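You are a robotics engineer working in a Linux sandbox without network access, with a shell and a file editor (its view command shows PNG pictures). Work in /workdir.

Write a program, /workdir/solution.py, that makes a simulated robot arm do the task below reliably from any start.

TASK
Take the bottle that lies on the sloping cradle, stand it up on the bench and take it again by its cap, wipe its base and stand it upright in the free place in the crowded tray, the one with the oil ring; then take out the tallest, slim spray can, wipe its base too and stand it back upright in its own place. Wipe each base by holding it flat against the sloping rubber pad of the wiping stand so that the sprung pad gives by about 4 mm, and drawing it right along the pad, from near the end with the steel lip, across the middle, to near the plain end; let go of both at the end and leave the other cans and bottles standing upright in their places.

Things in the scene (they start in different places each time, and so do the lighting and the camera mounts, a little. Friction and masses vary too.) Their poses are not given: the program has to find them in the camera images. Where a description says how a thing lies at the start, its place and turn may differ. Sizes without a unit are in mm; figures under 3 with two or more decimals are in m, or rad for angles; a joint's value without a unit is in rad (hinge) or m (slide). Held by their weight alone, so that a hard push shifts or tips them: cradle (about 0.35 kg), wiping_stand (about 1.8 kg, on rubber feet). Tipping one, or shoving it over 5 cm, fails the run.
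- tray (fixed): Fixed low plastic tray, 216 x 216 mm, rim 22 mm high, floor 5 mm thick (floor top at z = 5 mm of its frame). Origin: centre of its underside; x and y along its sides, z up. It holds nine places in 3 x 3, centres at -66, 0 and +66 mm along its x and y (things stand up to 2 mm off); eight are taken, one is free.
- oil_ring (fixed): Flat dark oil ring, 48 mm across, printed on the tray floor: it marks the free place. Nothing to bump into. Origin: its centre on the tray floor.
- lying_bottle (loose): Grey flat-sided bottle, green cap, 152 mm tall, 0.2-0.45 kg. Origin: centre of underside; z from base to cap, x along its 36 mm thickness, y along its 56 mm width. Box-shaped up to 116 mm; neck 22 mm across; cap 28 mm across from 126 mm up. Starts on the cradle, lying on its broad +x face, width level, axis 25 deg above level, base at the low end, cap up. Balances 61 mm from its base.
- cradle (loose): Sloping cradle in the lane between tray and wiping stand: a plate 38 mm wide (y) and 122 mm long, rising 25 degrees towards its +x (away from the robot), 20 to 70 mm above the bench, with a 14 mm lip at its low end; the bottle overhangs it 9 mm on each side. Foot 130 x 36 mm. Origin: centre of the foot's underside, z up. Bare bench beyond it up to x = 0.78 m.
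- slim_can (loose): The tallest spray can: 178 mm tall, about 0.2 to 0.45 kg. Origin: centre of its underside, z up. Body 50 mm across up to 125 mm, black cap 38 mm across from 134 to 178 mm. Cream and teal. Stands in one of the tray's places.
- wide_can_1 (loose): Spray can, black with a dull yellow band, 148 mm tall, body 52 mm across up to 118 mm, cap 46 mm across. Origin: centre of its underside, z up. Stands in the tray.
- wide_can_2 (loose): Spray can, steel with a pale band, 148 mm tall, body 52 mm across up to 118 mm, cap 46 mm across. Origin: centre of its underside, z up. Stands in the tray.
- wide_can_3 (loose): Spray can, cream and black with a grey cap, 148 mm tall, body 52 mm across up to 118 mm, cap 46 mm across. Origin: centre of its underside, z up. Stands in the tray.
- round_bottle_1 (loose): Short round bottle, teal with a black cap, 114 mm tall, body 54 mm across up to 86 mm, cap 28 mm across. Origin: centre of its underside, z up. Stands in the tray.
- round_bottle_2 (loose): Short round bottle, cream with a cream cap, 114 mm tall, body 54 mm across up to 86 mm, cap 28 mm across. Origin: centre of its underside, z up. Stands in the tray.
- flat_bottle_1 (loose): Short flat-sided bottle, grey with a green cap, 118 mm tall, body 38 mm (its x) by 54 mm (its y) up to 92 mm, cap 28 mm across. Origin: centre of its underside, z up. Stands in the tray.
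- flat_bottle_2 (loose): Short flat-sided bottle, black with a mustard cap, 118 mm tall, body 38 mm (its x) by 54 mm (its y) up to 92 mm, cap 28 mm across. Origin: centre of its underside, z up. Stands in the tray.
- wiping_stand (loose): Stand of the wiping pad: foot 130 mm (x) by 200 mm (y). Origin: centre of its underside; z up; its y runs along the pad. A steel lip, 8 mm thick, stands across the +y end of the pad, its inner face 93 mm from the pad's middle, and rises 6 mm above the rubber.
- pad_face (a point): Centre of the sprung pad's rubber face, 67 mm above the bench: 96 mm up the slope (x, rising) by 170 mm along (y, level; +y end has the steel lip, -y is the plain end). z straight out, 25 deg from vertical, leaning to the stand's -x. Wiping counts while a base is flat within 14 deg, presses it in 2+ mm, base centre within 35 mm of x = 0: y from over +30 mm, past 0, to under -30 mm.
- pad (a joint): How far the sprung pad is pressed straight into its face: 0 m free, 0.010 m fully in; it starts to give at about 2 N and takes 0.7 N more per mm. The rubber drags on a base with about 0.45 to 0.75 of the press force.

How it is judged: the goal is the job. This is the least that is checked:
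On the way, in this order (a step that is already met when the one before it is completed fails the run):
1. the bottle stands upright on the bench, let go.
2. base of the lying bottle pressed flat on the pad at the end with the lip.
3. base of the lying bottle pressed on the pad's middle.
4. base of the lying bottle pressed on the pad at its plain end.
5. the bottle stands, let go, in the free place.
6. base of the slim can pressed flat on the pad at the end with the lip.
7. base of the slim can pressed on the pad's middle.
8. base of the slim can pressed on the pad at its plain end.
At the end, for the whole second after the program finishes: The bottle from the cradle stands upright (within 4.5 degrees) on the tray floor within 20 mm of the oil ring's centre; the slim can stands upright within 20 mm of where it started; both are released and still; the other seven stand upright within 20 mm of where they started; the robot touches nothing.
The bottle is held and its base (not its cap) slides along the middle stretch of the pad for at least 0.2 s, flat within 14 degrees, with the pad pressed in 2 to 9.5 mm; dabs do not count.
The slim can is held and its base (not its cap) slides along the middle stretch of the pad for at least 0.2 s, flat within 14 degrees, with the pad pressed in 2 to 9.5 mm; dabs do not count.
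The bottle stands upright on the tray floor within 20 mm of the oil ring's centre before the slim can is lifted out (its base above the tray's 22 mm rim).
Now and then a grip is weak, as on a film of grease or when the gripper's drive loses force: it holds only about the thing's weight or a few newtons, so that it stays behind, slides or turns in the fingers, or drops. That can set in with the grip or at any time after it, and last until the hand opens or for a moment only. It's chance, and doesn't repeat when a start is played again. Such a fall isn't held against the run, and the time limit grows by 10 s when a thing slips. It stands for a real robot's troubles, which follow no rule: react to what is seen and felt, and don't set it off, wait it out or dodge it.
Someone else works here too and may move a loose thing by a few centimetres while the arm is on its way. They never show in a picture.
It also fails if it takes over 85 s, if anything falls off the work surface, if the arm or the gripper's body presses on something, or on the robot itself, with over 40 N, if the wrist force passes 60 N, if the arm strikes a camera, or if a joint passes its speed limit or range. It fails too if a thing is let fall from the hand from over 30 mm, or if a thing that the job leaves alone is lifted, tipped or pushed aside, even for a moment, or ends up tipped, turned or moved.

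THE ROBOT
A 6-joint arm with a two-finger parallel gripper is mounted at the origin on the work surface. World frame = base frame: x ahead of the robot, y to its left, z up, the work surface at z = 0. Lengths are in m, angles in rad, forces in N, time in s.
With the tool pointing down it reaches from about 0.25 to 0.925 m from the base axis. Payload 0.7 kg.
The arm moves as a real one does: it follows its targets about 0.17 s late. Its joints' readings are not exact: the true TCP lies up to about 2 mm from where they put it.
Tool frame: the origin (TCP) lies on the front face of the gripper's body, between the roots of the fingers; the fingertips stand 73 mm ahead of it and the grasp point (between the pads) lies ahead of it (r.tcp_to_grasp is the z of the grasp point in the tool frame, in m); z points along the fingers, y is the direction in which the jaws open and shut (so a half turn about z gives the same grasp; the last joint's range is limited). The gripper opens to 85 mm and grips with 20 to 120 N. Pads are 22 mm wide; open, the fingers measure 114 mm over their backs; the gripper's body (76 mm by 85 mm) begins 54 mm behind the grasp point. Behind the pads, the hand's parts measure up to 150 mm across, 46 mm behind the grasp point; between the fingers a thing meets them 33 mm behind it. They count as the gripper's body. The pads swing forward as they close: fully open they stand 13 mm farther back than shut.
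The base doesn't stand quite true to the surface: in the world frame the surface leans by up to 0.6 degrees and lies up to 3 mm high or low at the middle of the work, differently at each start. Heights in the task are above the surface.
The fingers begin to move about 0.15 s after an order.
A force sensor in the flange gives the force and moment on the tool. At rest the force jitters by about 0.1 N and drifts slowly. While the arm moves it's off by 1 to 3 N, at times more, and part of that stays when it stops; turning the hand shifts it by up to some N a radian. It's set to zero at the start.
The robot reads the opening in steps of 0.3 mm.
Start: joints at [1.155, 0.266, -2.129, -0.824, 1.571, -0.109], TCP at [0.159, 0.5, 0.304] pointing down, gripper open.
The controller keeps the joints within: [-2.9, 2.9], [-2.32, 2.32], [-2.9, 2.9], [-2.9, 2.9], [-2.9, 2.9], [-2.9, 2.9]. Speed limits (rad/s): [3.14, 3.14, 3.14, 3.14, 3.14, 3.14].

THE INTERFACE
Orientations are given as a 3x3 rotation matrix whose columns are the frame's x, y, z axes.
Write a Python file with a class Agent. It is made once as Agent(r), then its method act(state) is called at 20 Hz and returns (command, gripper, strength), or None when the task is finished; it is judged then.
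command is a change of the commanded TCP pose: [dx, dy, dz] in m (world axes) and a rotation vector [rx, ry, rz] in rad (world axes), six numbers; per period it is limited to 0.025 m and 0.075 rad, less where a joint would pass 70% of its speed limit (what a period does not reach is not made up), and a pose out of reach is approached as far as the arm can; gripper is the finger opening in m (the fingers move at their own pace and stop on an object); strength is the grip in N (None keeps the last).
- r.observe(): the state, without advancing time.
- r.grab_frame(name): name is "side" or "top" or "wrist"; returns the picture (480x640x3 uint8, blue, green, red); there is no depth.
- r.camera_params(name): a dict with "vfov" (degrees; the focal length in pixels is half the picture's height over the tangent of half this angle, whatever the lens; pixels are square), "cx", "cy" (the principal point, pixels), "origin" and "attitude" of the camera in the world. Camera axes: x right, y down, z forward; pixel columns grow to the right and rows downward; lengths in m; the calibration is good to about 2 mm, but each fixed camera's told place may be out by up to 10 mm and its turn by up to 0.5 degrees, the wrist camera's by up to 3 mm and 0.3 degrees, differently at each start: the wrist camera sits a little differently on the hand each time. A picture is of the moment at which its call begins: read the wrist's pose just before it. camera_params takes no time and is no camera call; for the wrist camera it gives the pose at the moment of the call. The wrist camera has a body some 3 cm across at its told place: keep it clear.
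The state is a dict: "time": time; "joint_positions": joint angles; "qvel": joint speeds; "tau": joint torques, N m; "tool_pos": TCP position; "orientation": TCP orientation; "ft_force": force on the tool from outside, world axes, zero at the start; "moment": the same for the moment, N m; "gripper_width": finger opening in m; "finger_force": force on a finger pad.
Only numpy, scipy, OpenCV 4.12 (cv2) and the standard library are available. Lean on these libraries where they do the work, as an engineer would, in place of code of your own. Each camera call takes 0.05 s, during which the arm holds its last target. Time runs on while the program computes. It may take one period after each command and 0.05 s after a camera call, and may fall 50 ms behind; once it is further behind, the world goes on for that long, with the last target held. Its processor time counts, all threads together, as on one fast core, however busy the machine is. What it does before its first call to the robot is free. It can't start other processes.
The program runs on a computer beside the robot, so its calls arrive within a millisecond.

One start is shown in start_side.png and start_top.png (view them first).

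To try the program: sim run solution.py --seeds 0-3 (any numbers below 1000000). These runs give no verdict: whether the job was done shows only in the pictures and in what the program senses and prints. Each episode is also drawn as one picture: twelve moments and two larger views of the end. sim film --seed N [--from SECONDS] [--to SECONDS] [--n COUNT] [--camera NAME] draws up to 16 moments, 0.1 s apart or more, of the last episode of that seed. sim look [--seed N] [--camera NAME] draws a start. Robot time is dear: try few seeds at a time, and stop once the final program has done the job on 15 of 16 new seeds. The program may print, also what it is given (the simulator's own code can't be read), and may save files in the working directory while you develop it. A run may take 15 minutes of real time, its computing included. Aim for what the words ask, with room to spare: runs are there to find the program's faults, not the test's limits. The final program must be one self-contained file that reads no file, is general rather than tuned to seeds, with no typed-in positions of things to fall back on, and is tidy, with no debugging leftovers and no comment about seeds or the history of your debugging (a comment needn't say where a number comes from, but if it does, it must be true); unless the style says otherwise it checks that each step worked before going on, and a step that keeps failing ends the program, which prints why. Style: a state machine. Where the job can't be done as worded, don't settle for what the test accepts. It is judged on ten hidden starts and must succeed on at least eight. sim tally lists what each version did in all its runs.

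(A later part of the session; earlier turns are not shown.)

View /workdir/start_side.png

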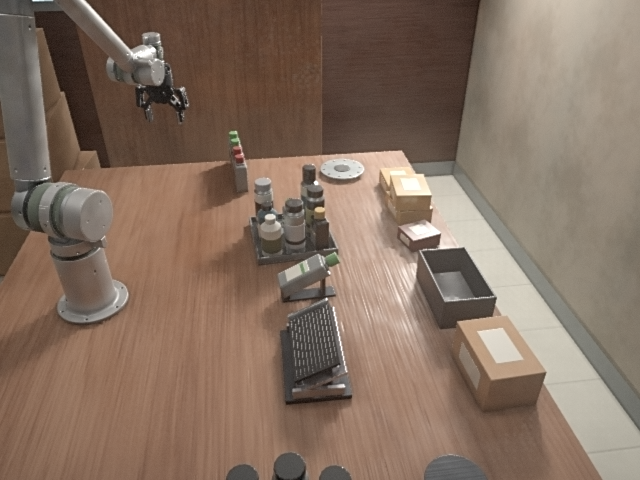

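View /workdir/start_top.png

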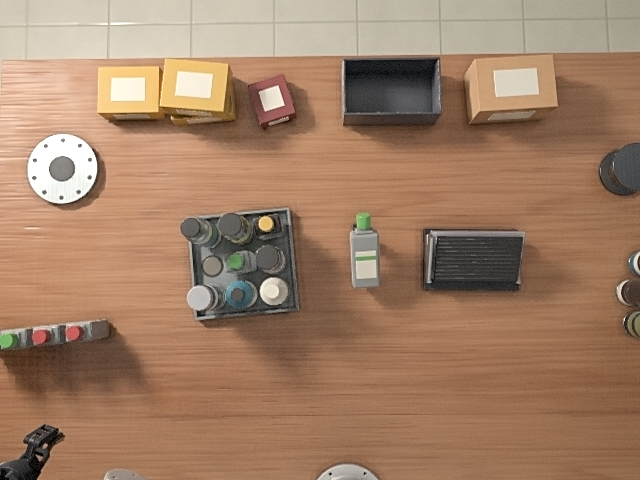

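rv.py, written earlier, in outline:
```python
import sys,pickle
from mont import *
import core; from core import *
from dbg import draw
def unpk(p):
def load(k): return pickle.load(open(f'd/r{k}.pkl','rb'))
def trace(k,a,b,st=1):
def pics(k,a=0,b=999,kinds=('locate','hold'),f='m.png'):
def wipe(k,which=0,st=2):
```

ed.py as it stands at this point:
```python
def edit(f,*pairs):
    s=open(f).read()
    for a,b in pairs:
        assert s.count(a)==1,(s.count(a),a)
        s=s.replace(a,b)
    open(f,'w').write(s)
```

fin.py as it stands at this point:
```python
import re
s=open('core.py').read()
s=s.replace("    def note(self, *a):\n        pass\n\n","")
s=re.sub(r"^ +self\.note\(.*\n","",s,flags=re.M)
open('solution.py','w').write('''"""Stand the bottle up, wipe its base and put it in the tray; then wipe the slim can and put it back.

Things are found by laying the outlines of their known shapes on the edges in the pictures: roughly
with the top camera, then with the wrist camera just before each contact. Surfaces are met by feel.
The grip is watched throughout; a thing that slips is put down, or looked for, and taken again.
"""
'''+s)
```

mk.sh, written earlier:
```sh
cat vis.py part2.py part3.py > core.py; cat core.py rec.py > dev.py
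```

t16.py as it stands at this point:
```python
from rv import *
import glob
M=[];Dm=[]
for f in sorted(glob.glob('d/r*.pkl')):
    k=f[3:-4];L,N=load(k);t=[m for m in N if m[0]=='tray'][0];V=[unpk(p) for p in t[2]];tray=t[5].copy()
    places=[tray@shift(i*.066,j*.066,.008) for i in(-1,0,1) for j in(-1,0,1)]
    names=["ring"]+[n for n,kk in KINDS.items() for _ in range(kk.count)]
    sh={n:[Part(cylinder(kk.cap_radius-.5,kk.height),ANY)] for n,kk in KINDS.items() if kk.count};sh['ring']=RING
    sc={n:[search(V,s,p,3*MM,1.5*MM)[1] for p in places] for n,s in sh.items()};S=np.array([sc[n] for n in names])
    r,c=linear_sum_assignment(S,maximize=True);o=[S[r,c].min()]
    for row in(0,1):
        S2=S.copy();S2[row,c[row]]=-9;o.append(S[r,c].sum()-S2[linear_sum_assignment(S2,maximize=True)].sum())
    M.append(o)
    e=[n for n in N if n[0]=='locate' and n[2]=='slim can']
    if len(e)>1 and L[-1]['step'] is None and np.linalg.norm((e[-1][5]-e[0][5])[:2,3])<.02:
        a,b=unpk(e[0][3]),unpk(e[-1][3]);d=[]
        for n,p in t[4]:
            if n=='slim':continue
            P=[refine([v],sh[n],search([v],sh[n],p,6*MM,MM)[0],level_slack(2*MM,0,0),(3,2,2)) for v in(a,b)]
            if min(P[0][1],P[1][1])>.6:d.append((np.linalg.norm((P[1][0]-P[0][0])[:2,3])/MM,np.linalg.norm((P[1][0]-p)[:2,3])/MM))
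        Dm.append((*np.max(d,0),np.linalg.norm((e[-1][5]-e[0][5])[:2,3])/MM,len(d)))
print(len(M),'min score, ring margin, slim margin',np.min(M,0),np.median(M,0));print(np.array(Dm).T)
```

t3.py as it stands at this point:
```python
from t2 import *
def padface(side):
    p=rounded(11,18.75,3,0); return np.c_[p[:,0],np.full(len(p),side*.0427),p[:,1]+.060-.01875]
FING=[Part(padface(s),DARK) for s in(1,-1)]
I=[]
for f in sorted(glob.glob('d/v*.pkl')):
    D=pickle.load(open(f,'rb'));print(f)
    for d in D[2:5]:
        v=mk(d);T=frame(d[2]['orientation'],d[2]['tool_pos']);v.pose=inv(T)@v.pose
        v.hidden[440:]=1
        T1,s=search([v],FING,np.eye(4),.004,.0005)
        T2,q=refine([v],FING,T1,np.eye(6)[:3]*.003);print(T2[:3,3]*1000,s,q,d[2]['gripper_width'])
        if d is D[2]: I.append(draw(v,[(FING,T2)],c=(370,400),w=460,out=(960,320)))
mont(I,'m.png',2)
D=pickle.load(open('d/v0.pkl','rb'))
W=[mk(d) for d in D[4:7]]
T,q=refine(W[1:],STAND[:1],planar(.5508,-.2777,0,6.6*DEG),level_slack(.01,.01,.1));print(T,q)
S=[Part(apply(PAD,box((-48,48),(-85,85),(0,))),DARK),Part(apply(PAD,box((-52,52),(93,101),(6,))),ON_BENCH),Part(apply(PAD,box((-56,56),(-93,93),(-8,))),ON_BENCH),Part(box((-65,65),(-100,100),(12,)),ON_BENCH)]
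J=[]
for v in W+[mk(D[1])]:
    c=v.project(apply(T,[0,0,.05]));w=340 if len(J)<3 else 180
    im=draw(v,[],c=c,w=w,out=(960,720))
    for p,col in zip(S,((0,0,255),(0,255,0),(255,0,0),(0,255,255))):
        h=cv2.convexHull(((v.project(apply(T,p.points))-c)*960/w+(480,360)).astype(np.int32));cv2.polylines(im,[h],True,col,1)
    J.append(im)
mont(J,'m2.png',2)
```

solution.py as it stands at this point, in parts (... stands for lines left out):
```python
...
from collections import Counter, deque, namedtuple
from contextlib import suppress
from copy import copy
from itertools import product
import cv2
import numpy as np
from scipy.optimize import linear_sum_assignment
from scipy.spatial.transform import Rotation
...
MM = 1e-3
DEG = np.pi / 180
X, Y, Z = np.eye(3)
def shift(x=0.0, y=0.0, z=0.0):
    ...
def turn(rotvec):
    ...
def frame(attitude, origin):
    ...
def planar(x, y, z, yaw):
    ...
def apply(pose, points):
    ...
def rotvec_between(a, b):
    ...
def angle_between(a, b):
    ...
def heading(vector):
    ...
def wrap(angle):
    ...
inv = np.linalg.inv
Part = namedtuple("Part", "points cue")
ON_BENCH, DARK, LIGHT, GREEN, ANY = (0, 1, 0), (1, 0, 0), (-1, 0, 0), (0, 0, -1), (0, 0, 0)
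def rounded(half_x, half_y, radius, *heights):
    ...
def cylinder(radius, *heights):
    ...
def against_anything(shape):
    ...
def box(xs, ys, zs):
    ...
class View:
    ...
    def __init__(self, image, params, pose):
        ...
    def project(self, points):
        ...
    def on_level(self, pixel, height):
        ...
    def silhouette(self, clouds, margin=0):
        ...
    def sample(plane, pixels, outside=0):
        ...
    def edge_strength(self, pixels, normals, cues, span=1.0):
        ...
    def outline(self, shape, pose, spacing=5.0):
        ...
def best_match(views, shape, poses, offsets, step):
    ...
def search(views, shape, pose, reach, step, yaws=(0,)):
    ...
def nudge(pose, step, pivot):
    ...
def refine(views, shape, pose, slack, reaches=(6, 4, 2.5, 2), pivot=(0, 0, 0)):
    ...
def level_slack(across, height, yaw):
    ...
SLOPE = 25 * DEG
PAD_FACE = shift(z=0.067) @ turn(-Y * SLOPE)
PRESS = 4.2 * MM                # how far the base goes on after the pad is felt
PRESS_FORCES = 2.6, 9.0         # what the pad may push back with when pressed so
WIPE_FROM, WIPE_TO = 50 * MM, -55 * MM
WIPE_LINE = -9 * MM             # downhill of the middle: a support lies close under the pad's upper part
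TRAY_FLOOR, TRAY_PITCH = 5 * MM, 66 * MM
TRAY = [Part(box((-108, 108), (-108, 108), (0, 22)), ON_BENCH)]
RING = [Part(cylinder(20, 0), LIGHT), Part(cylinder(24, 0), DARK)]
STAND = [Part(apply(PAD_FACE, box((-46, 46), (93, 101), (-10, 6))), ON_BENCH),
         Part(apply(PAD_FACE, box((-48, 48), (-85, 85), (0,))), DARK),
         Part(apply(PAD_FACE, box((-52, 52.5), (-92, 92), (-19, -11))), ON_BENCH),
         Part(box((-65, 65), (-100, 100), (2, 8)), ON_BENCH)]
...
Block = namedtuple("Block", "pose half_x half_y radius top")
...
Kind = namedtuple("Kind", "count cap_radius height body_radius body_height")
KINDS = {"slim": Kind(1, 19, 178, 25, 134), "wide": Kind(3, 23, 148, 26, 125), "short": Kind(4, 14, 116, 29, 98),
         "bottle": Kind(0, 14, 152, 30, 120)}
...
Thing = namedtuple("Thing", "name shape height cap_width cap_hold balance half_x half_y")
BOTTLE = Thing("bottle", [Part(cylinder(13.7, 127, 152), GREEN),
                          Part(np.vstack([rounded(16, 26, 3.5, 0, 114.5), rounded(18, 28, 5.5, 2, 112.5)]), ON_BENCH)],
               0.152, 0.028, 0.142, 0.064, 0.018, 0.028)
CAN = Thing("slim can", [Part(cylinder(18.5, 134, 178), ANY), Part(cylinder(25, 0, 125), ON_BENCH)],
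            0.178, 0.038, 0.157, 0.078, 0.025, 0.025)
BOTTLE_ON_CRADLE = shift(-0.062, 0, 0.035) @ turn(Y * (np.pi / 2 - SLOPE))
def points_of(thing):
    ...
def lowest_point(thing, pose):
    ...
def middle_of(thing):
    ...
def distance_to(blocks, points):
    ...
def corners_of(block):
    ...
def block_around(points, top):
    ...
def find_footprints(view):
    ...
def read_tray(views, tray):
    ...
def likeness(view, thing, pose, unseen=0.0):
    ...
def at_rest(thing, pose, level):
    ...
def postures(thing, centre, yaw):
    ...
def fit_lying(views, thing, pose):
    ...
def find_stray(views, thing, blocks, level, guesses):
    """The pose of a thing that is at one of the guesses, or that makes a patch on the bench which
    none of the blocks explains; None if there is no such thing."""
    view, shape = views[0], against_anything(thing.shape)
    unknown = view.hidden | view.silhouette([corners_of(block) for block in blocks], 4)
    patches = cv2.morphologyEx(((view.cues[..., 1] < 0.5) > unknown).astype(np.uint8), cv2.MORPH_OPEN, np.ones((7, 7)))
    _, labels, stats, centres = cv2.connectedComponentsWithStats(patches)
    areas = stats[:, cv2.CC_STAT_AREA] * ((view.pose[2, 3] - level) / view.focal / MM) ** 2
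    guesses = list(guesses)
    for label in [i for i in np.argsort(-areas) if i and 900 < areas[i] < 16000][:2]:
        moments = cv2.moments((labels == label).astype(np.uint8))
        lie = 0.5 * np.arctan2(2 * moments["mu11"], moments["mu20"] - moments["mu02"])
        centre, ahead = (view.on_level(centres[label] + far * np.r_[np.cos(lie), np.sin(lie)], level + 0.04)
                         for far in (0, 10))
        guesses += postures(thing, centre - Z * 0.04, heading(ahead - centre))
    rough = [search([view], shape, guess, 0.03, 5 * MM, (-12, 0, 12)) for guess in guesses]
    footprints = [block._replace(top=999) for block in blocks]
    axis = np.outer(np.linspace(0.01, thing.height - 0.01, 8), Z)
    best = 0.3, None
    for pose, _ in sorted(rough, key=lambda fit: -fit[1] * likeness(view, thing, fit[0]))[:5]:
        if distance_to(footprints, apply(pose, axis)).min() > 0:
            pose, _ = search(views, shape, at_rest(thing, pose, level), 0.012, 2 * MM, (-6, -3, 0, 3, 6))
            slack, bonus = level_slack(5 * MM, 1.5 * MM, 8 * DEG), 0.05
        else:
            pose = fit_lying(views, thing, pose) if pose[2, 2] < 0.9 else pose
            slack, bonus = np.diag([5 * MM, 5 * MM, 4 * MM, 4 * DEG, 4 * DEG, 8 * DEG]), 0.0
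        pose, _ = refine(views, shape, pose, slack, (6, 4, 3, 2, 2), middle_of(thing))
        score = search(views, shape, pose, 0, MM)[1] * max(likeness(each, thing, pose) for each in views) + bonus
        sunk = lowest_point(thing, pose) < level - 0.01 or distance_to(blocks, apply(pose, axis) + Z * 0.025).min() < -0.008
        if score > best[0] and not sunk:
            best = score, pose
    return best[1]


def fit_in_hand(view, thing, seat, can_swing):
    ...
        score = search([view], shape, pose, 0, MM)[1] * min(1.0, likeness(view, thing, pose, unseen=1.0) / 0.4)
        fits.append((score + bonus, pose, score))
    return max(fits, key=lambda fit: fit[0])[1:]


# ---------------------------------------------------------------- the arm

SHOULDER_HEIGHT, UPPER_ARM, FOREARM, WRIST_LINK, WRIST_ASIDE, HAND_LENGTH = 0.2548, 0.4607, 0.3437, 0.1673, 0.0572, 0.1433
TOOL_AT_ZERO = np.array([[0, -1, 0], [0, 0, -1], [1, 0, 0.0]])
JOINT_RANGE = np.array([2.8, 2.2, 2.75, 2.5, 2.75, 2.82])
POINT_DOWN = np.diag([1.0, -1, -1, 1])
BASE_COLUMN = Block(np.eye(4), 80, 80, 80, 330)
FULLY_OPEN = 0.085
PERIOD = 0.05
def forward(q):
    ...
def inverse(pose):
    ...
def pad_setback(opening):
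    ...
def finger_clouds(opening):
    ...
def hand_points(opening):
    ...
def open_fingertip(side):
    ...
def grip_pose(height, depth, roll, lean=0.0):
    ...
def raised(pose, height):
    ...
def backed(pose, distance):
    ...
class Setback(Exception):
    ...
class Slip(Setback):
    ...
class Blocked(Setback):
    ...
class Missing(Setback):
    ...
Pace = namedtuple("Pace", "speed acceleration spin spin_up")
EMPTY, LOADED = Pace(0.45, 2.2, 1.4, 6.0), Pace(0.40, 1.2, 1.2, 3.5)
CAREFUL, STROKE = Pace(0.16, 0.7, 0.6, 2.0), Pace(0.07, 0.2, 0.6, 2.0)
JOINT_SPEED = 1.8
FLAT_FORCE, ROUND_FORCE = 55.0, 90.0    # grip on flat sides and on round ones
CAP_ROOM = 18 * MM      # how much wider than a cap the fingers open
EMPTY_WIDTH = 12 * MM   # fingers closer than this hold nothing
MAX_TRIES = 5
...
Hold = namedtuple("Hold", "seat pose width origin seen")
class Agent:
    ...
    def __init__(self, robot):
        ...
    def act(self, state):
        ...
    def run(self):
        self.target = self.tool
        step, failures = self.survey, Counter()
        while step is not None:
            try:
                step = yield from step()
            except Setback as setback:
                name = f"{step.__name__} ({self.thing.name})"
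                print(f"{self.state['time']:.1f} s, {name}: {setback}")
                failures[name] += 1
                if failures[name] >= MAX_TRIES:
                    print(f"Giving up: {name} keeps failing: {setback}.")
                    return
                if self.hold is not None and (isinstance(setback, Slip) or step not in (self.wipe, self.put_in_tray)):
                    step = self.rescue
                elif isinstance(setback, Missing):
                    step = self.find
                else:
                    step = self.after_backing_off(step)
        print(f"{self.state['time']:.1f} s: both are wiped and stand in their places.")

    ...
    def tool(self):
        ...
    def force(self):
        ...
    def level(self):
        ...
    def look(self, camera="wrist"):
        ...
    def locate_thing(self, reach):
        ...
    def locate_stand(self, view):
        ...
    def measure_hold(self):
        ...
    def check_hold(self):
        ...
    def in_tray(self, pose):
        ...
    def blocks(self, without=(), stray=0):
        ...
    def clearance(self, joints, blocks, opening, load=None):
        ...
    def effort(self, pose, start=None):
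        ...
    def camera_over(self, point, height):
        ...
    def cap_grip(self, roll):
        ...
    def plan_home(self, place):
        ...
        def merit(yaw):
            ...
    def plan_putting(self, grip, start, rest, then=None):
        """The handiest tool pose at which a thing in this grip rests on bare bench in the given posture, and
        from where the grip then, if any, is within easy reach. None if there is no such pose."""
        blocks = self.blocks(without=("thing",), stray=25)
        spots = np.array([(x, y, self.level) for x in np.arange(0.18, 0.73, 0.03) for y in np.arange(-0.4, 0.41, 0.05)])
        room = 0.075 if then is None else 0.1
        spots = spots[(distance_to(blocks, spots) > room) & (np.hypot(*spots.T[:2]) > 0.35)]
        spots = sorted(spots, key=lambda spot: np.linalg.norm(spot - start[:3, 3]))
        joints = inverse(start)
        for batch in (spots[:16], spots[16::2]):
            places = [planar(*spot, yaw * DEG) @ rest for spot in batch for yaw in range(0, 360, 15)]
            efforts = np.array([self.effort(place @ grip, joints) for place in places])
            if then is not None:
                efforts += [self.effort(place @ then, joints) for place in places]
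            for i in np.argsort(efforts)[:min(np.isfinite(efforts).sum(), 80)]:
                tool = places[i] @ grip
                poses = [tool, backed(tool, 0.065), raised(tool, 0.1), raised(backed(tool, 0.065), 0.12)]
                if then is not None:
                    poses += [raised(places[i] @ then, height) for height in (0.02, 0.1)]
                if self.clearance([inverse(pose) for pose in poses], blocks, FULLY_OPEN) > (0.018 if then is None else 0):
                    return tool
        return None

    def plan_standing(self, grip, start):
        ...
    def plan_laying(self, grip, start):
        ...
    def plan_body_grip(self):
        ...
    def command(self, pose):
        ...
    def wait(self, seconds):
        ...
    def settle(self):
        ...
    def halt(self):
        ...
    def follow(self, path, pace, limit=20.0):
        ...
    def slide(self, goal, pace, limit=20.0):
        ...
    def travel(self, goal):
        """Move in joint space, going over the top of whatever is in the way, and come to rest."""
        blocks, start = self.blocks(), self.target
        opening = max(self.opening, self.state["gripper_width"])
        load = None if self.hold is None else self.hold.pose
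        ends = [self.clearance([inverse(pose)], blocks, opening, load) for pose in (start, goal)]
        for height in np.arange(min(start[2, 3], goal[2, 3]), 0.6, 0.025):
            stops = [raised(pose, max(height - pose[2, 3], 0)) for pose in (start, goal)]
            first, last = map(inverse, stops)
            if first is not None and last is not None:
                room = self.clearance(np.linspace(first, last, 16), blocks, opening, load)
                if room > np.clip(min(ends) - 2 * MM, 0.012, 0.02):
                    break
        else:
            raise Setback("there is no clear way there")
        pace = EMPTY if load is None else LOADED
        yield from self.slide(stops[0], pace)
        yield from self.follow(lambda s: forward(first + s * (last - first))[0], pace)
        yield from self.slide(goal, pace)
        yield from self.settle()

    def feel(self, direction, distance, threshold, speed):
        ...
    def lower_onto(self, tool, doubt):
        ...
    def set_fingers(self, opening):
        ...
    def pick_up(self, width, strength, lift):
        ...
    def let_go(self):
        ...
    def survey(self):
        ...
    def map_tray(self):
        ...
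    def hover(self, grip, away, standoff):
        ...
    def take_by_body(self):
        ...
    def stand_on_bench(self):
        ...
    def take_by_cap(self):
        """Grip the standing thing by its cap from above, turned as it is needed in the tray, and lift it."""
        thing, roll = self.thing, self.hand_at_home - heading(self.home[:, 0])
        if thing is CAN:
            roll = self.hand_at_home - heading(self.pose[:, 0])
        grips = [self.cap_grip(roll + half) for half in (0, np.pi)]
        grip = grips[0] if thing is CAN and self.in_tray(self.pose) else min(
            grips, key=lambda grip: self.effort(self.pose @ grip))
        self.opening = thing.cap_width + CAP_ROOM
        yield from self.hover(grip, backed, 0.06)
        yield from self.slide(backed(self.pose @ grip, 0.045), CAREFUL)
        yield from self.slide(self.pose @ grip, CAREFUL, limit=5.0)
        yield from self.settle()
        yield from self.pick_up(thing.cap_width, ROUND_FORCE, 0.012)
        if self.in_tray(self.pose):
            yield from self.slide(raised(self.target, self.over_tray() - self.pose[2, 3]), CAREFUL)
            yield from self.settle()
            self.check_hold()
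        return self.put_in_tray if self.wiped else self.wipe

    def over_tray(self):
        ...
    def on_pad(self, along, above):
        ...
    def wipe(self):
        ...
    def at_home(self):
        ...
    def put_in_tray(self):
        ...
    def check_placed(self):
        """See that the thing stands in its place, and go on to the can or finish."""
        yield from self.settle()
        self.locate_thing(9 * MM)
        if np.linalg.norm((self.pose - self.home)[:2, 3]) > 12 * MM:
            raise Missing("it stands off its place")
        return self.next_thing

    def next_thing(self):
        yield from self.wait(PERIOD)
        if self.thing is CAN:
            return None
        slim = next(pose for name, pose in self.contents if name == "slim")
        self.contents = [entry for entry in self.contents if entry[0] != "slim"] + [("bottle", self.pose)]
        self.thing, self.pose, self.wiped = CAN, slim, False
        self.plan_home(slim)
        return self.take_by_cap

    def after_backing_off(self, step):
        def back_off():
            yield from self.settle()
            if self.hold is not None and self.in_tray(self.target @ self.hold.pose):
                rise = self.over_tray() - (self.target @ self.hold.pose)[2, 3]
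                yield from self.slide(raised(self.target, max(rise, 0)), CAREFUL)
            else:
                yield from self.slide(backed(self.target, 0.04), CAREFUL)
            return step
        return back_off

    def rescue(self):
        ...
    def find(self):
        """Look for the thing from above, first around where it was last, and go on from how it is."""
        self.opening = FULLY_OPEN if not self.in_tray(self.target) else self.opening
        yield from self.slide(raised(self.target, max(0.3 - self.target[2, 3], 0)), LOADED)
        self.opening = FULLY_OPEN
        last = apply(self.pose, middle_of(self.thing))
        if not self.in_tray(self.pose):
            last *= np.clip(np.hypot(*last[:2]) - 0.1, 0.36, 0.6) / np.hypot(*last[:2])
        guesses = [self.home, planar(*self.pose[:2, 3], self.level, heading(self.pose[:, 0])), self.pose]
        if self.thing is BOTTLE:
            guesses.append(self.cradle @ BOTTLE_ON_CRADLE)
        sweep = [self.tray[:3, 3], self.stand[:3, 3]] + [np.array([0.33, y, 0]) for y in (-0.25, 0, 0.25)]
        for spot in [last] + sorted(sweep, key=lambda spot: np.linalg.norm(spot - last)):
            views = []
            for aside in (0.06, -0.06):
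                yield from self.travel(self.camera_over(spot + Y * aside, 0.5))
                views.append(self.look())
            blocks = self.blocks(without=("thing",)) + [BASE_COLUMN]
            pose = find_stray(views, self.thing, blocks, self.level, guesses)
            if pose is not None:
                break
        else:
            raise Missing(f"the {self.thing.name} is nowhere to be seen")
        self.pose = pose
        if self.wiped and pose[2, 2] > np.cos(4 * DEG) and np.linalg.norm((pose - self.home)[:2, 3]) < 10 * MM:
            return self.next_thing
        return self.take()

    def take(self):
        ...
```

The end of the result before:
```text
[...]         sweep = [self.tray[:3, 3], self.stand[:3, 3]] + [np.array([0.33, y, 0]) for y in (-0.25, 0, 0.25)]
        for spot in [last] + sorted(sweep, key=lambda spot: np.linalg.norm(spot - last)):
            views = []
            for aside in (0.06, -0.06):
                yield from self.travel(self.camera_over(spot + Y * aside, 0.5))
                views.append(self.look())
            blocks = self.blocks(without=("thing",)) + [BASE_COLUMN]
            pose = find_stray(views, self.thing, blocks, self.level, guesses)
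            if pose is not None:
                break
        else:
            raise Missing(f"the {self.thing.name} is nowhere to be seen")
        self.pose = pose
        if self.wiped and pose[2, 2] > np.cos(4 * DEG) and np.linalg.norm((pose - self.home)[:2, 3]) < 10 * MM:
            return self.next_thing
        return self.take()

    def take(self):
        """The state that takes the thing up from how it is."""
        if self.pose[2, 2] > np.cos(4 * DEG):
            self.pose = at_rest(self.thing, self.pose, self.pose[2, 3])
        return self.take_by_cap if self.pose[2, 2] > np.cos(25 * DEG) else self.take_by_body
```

```bash
cd /workdir; python3 - <<'E'
s=open('t16.py').read()
s=s.replace("        Dm.append(","        if np.max(d)>6:\n            print(k);I+=[draw(v,[(sh[n],p) for n,p in t[4]],c=(320,240),w=640) for v in(a,b)]\n        Dm.append(").replace("M=[];","M=[];I=[];")+"mont(I,'m.png',2)\n"
open('t16.py','w').write(s)
E
python3 t16.py | head -3
```

View /workdir/m.png

```text
19601
24941
76121
```

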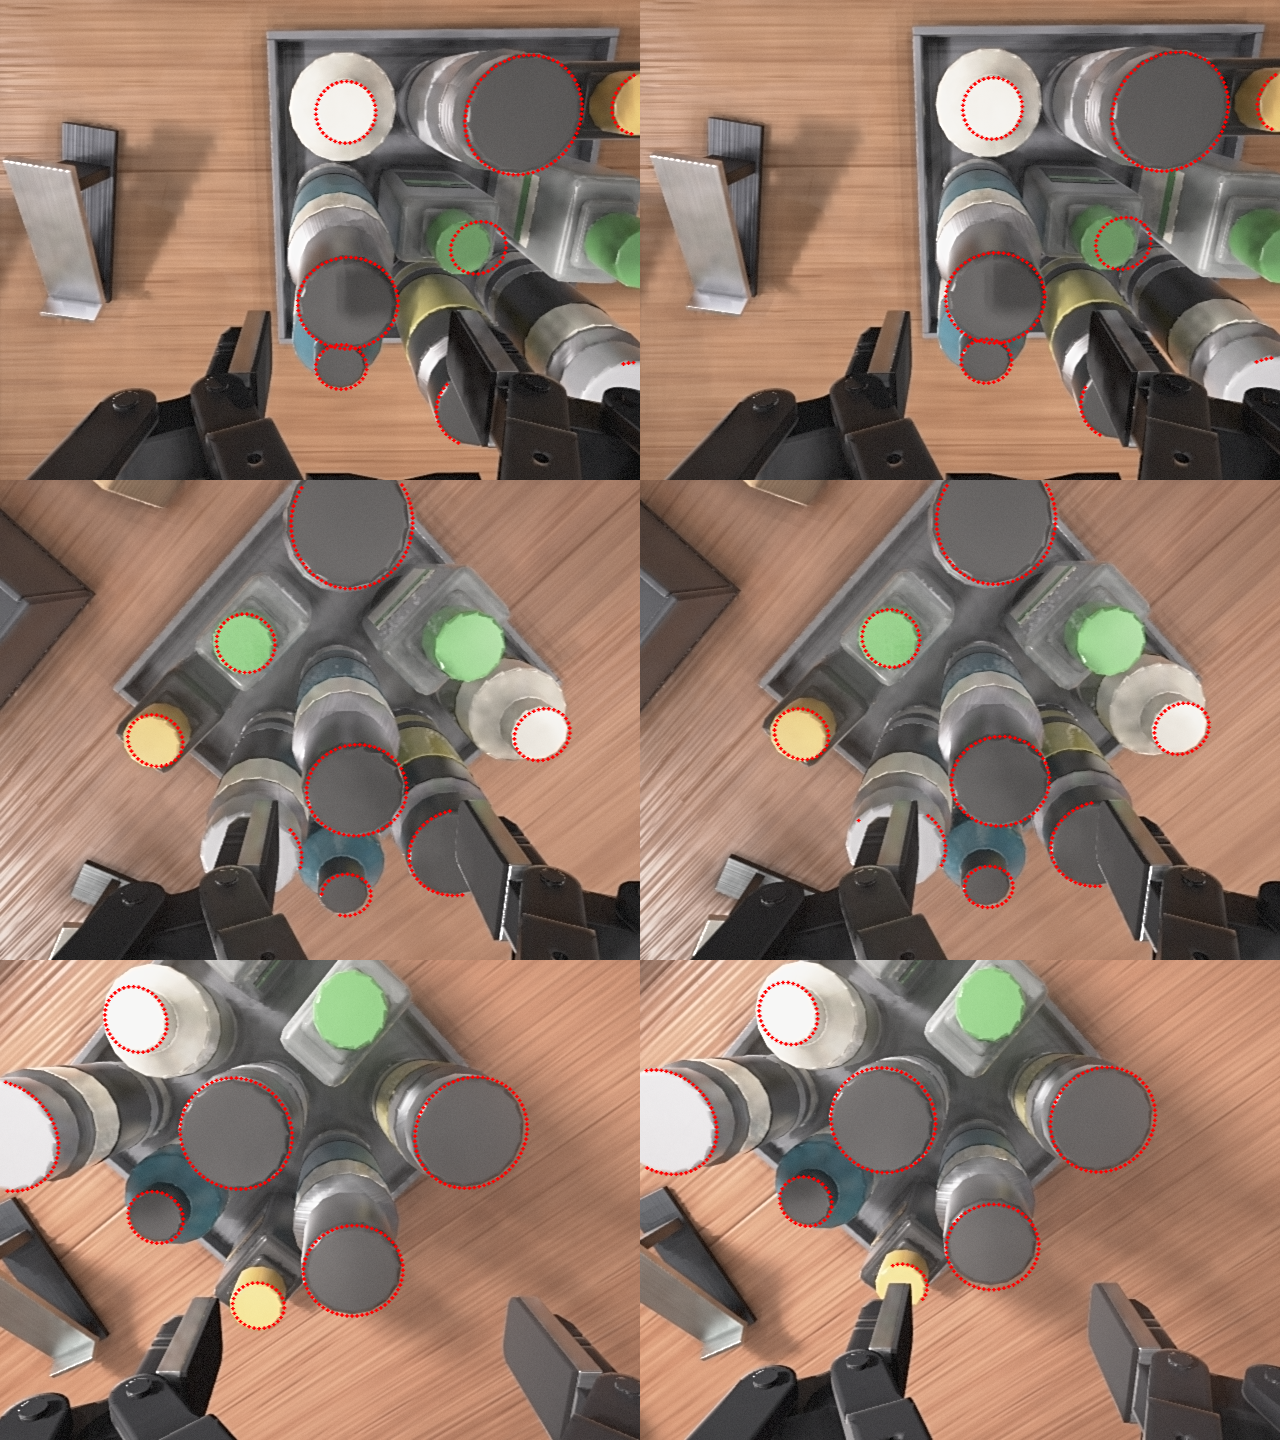

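```bash
cd /workdir; python3 -c "
from rv import *
trace(19601,35.3,36.9,3)
L,N=load(19601);t=[m for m in N if m[0]=='tray'][0];print(t[3][:3,3]*1000,[(n,(apply(inv(t[3]),p[:3,3])*1000).round()) for n,p in t[4]])
h=[n for n in N if n[0]=='hold' and n[1]<36][-1];W=inv(t[3])@h[8]@h[5];print(h[1],W)
"; sim film --seed 24 --from 35.6 --to 37.1 --n 12 --camera wrist
```

```bash
cd /workdir; ls -t pics | head -1; cp pics/$(ls -t pics | head -1) m.png
```

View /workdir/m.png

```text
35.43 put_in_tray [ 606.15 -210.12  412.09] [ -0.15  -5.53 -10.42] F [ 2.24  1.64 -1.66] M [-0.06  0.01 -0.09] w 25.8 ff 88.5
35.58 put_in_tray [ 607.08 -213.73  407.74] [-1.08 -1.91 -6.07] F [ 2.08  2.06 -2.39] M [-0.02 -0.06 -0.09] w 25.8 ff 88.5
35.73 put_in_tray [ 606.84 -214.51  403.94] [-0.63 -1.15 -2.25] F [ 2.4   2.56 -2.16] M [ 0.03  0.02 -0.08] w 25.8 ff 88.5
35.93 put_in_tray [ 606.51 -215.09  402.8 ] [ 0.41 -0.64 -1.92] F [ 2.36  2.27 -2.32] M [ 0.01 -0.01 -0.07] w 25.8 ff 88.5
36.08 put_in_tray [ 606.43 -215.06  400.77] [  0.49  -0.68 -12.76] F [ 1.82  3.04 -2.41] M [ 0.04  0.04 -0.08] w 25.8 ff 88.5
36.23 put_in_tray [ 607.63 -215.82  395.48] [ -0.71   0.09 -30.88] F [ 2.28  2.34 -0.91] M [ 0.   -0.03 -0.07] w 25.8 ff 88.5
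36.38 put_in_tray [ 607.44 -215.77  375.4 ] [ -0.51   0.03 -34.35] F [ 2.48  2.91 -2.15] M [ 0.02  0.   -0.08] w 25.8 ff 88.5
36.53 rescue [ 607.58 -215.84  352.37] [ -0.66   0.1  -27.01] F [1.85 2.76 0.12] M [ 0.03 -0.01 -0.07] w 31.5 ff 0.0
36.68 rescue [ 607.51 -215.81  332.13] [-0.59  0.08 -6.77] F [ 1.75  2.03 -1.05] M [ 0.02  0.   -0.07] w 37.8 ff 0.0
36.83 rescue [ 607.36 -215.81  327.04] [-0.44  0.08 -1.68] F [ 2.08  2.1  -0.36] M [-0.01 -0.02 -0.08] w 37.8 ff 0.0
[ 607.19 -215.56    4.6 ] [('slim', array([ -3., 132.,   0.])), ('wide', array([-69.,  -1.,   0.])), ('wide', array([-70.,  65.,   0.])), ('wide', array([62., 63.,  0.])), ('short', array([-68., 131.,   0.])), ('short', array([ 63., 130.,   0.])), ('short', array([-2., 65.,  0.])), ('short', array([66., -3.,  0.]))]
35.7333 [[ 0.    1.   -0.01  0.  ]
 [-1.    0.    0.    0.  ]
 [ 0.    0.01  1.    0.2 ]
 [ 0.    0.    0.    1.  ]]
picture: /workdir/pics/part_2_24.png
```

```text
part_2_24.png
```

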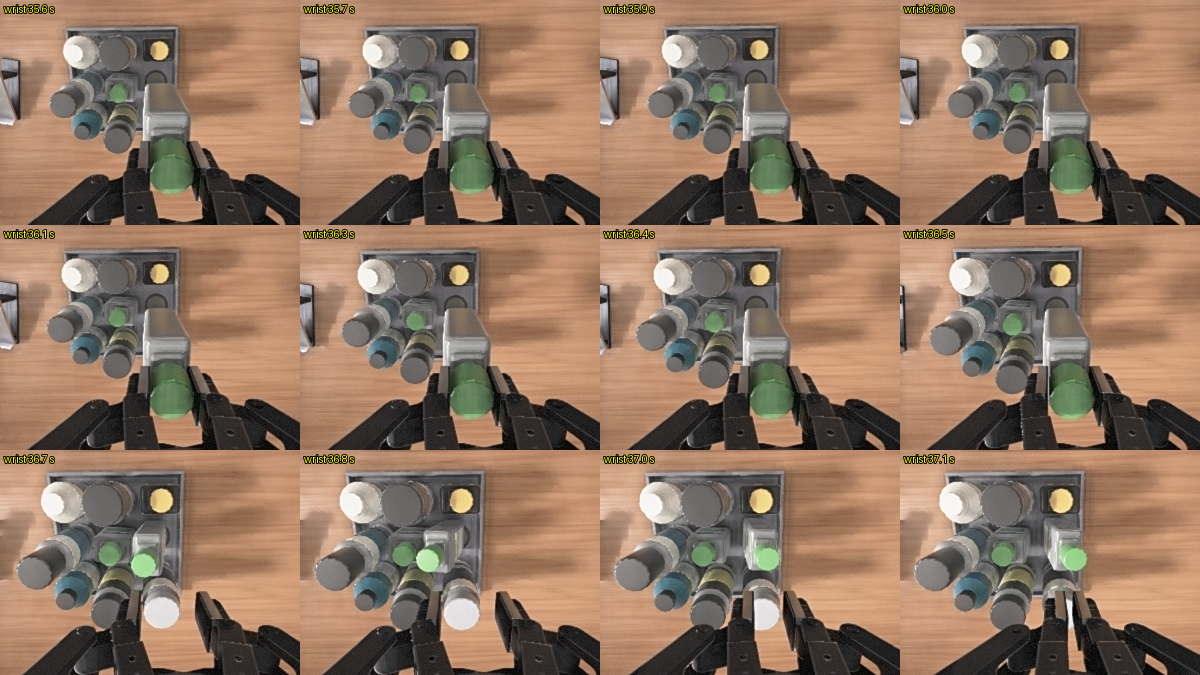

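```bash
cd /workdir; python3 - <<'E'
from ed import edit
edit('part3.py',
("blocks, start = self.blocks(), self.target","blocks, start = self.blocks(stray=25), self.target"),
("""        self.opening = FULLY_OPEN if not self.in_tray(self.target) else self.opening
""",""),
("""    def next_thing(self):
""","""    def next_thing(self):
        \"\"\"Go on from the bottle to the can, or from the can to the end.\"\"\"
"""),
("""    def after_backing_off(self, step):
""","""    def after_backing_off(self, step):
        \"\"\"A state that draws the hand clear and then tries the step again.\"\"\"
"""),
("""                if self.clearance([inverse(pose) for pose in poses], blocks, FULLY_OPEN) > (0.018 if then is None else 0):
""","""                if self.clearance([inverse(pose) for pose in poses], blocks, FULLY_OPEN) > hand_room:
"""),
("room = 0.075 if then is None else 0.1","room, hand_room = (0.075, 0.018) if then is None else (0.1, 0.0)"),
("""        \"\"\"The handiest tool pose at which a thing in this grip rests on bare bench in the given posture, and
        from where the grip then, if any, is within easy reach. None if there is no such pose.\"\"\"""",
"""        \"\"\"The handiest tool pose at which a thing in this grip rests on bare bench in the posture rest, with
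        the next grip, then, within easy reach if one is given. None if there is no such pose.\"\"\""""),
("""        thing, roll = self.thing, self.hand_at_home - heading(self.home[:, 0])
        if thing is CAN:
            roll = self.hand_at_home - heading(self.pose[:, 0])
        grips = [self.cap_grip(roll + half) for half in (0, np.pi)]
        grip = grips[0] if thing is CAN and self.in_tray(self.pose) else min(
            grips, key=lambda grip: self.effort(self.pose @ grip))
""","""        thing = self.thing
        roll = self.hand_at_home - heading((self.pose if thing is CAN else self.home)[:, 0])
        halves = (0,) if thing is CAN and self.in_tray(self.pose) else (0, np.pi)
        grip = min((self.cap_grip(roll + half) for half in halves), key=lambda grip: self.effort(self.pose @ grip))
"""),
("""        print(f"{self.state['time']:.1f} s: both""","""        print(f"{self.state['time']:.1f} s: both"""),
)
edit('part2.py',
("""        sunk = lowest_point(thing, pose) < level - 0.01 or distance_to(blocks, apply(pose, axis) + Z * 0.025).min() < -0.008
""","""        sunk = (lowest_point(thing, pose) < level - 0.01
                or distance_to(blocks, apply(pose, axis) + Z * 0.025).min() < -0.008)
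"""),
("SHOULDER_HEIGHT, UPPER_ARM, FOREARM, WRIST_LINK, WRIST_ASIDE, HAND_LENGTH = 0.2548, 0.4607, 0.3437, 0.1673, 0.0572, 0.1433",
 "SHOULDER_HEIGHT, UPPER_ARM, FOREARM = 0.2548, 0.4607, 0.3437\nWRIST_LINK, WRIST_ASIDE, HAND_LENGTH = 0.1673, 0.0572, 0.1433"))
E
sh mk.sh; python3 fin.py; awk 'length>120{print FNR}' solution.py; python3 - <<'E'
import re,ast
s=open('/workdir/solution.py').read();t=ast.parse(s)
names={n.name for n in ast.walk(t) if isinstance(n,(ast.FunctionDef,ast.ClassDef))}|{n.id for n in ast.walk(t) if isinstance(n,ast.Name)}|{a.name for n in ast.walk(t) if isinstance(n,ast.ImportFrom) for a in n.names}
print('used once:',[n for n in names if len(re.findall(r'\b'+n+r'\b',s))<2], 'note' in s)
E
sim run solution.py --seeds 100-107 | grep -v '^ *$' | grep -v printed | sed 's/(forces smoothed.*limit)//'
```

```text
used once: ['staticmethod', 'act', 'float', 'Agent', 'Exception'] False
seed 100: ran (52.78 s, 0.68 s of it while the program computed)
  peaks : {'wrist_N': 7.15, 'joint_speed': 0.52}
    51.5 s: both are wiped and stand in their places.
seed 101: ran (51.73 s, 0.78 s of it while the program computed)
  peaks : {'wrist_N': 8.7, 'joint_speed': 0.47}
    50.4 s: both are wiped and stand in their places.
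seed 102: ran (55.2 s, 1.25 s of it while the program computed)
  peaks : {'wrist_N': 22.07, 'joint_speed': 0.41}; upsets: ['wiping_stand was moved 26 mm at 5.2 s']
    53.9 s: both are wiped and stand in their places.
seed 103: ran (56.28 s, 1.18 s of it while the program computed)
  peaks : {'wrist_N': 9.05, 'joint_speed': 0.46}; upsets: ['wiping_stand was moved 18 mm at 6.3 s']
    55.0 s: both are wiped and stand in their places.
seed 104: ran (59.05 s, 1.05 s of it while the program computed)
  peaks : {'wrist_N': 6.95, 'joint_speed': 0.49}
    16.9 s, take_by_cap (bottle): the grip has lost its force
    57.8 s: both are wiped and stand in their places.
seed 105: ran (57.0 s, 1.05 s of it while the program computed)
  peaks : {'wrist_N': 22.75, 'joint_speed': 0.44}; upsets: ['wiping_stand was moved 29 mm at 22.0 s']
    55.7 s: both are wiped and stand in their places.
seed 106: ran (58.64 s, 1.14 s of it while the program computed)
  peaks : {'wrist_N': 7.07, 'joint_speed': 0.5}
    7.0 s, take_by_body (bottle): the grip has lost its force
    57.3 s: both are wiped and stand in their places.
seed 107: ran (54.31 s, 0.96 s of it while the program computed)
  peaks : {'wrist_N': 11.44, 'joint_speed': 0.44}
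    53.0 s: both are wiped and stand in their places.
seed 100 drawn, picture: /workdir/pics/film_46_100.png
seed 101 drawn, picture: /workdir/pics/film_46_101.png
seed 102 drawn, picture: /workdir/pics/film_46_102.png
seed 103 drawn, picture: /workdir/pics/film_46_103.png
seed 104 drawn, picture: /workdir/pics/film_46_104.png
seed 105 drawn, picture: /workdir/pics/film_46_105.png
seed 106 drawn, picture: /workdir/pics/film_46_106.png
seed 107 drawn, picture: /workdir/pics/film_46_107.png
8 run
```

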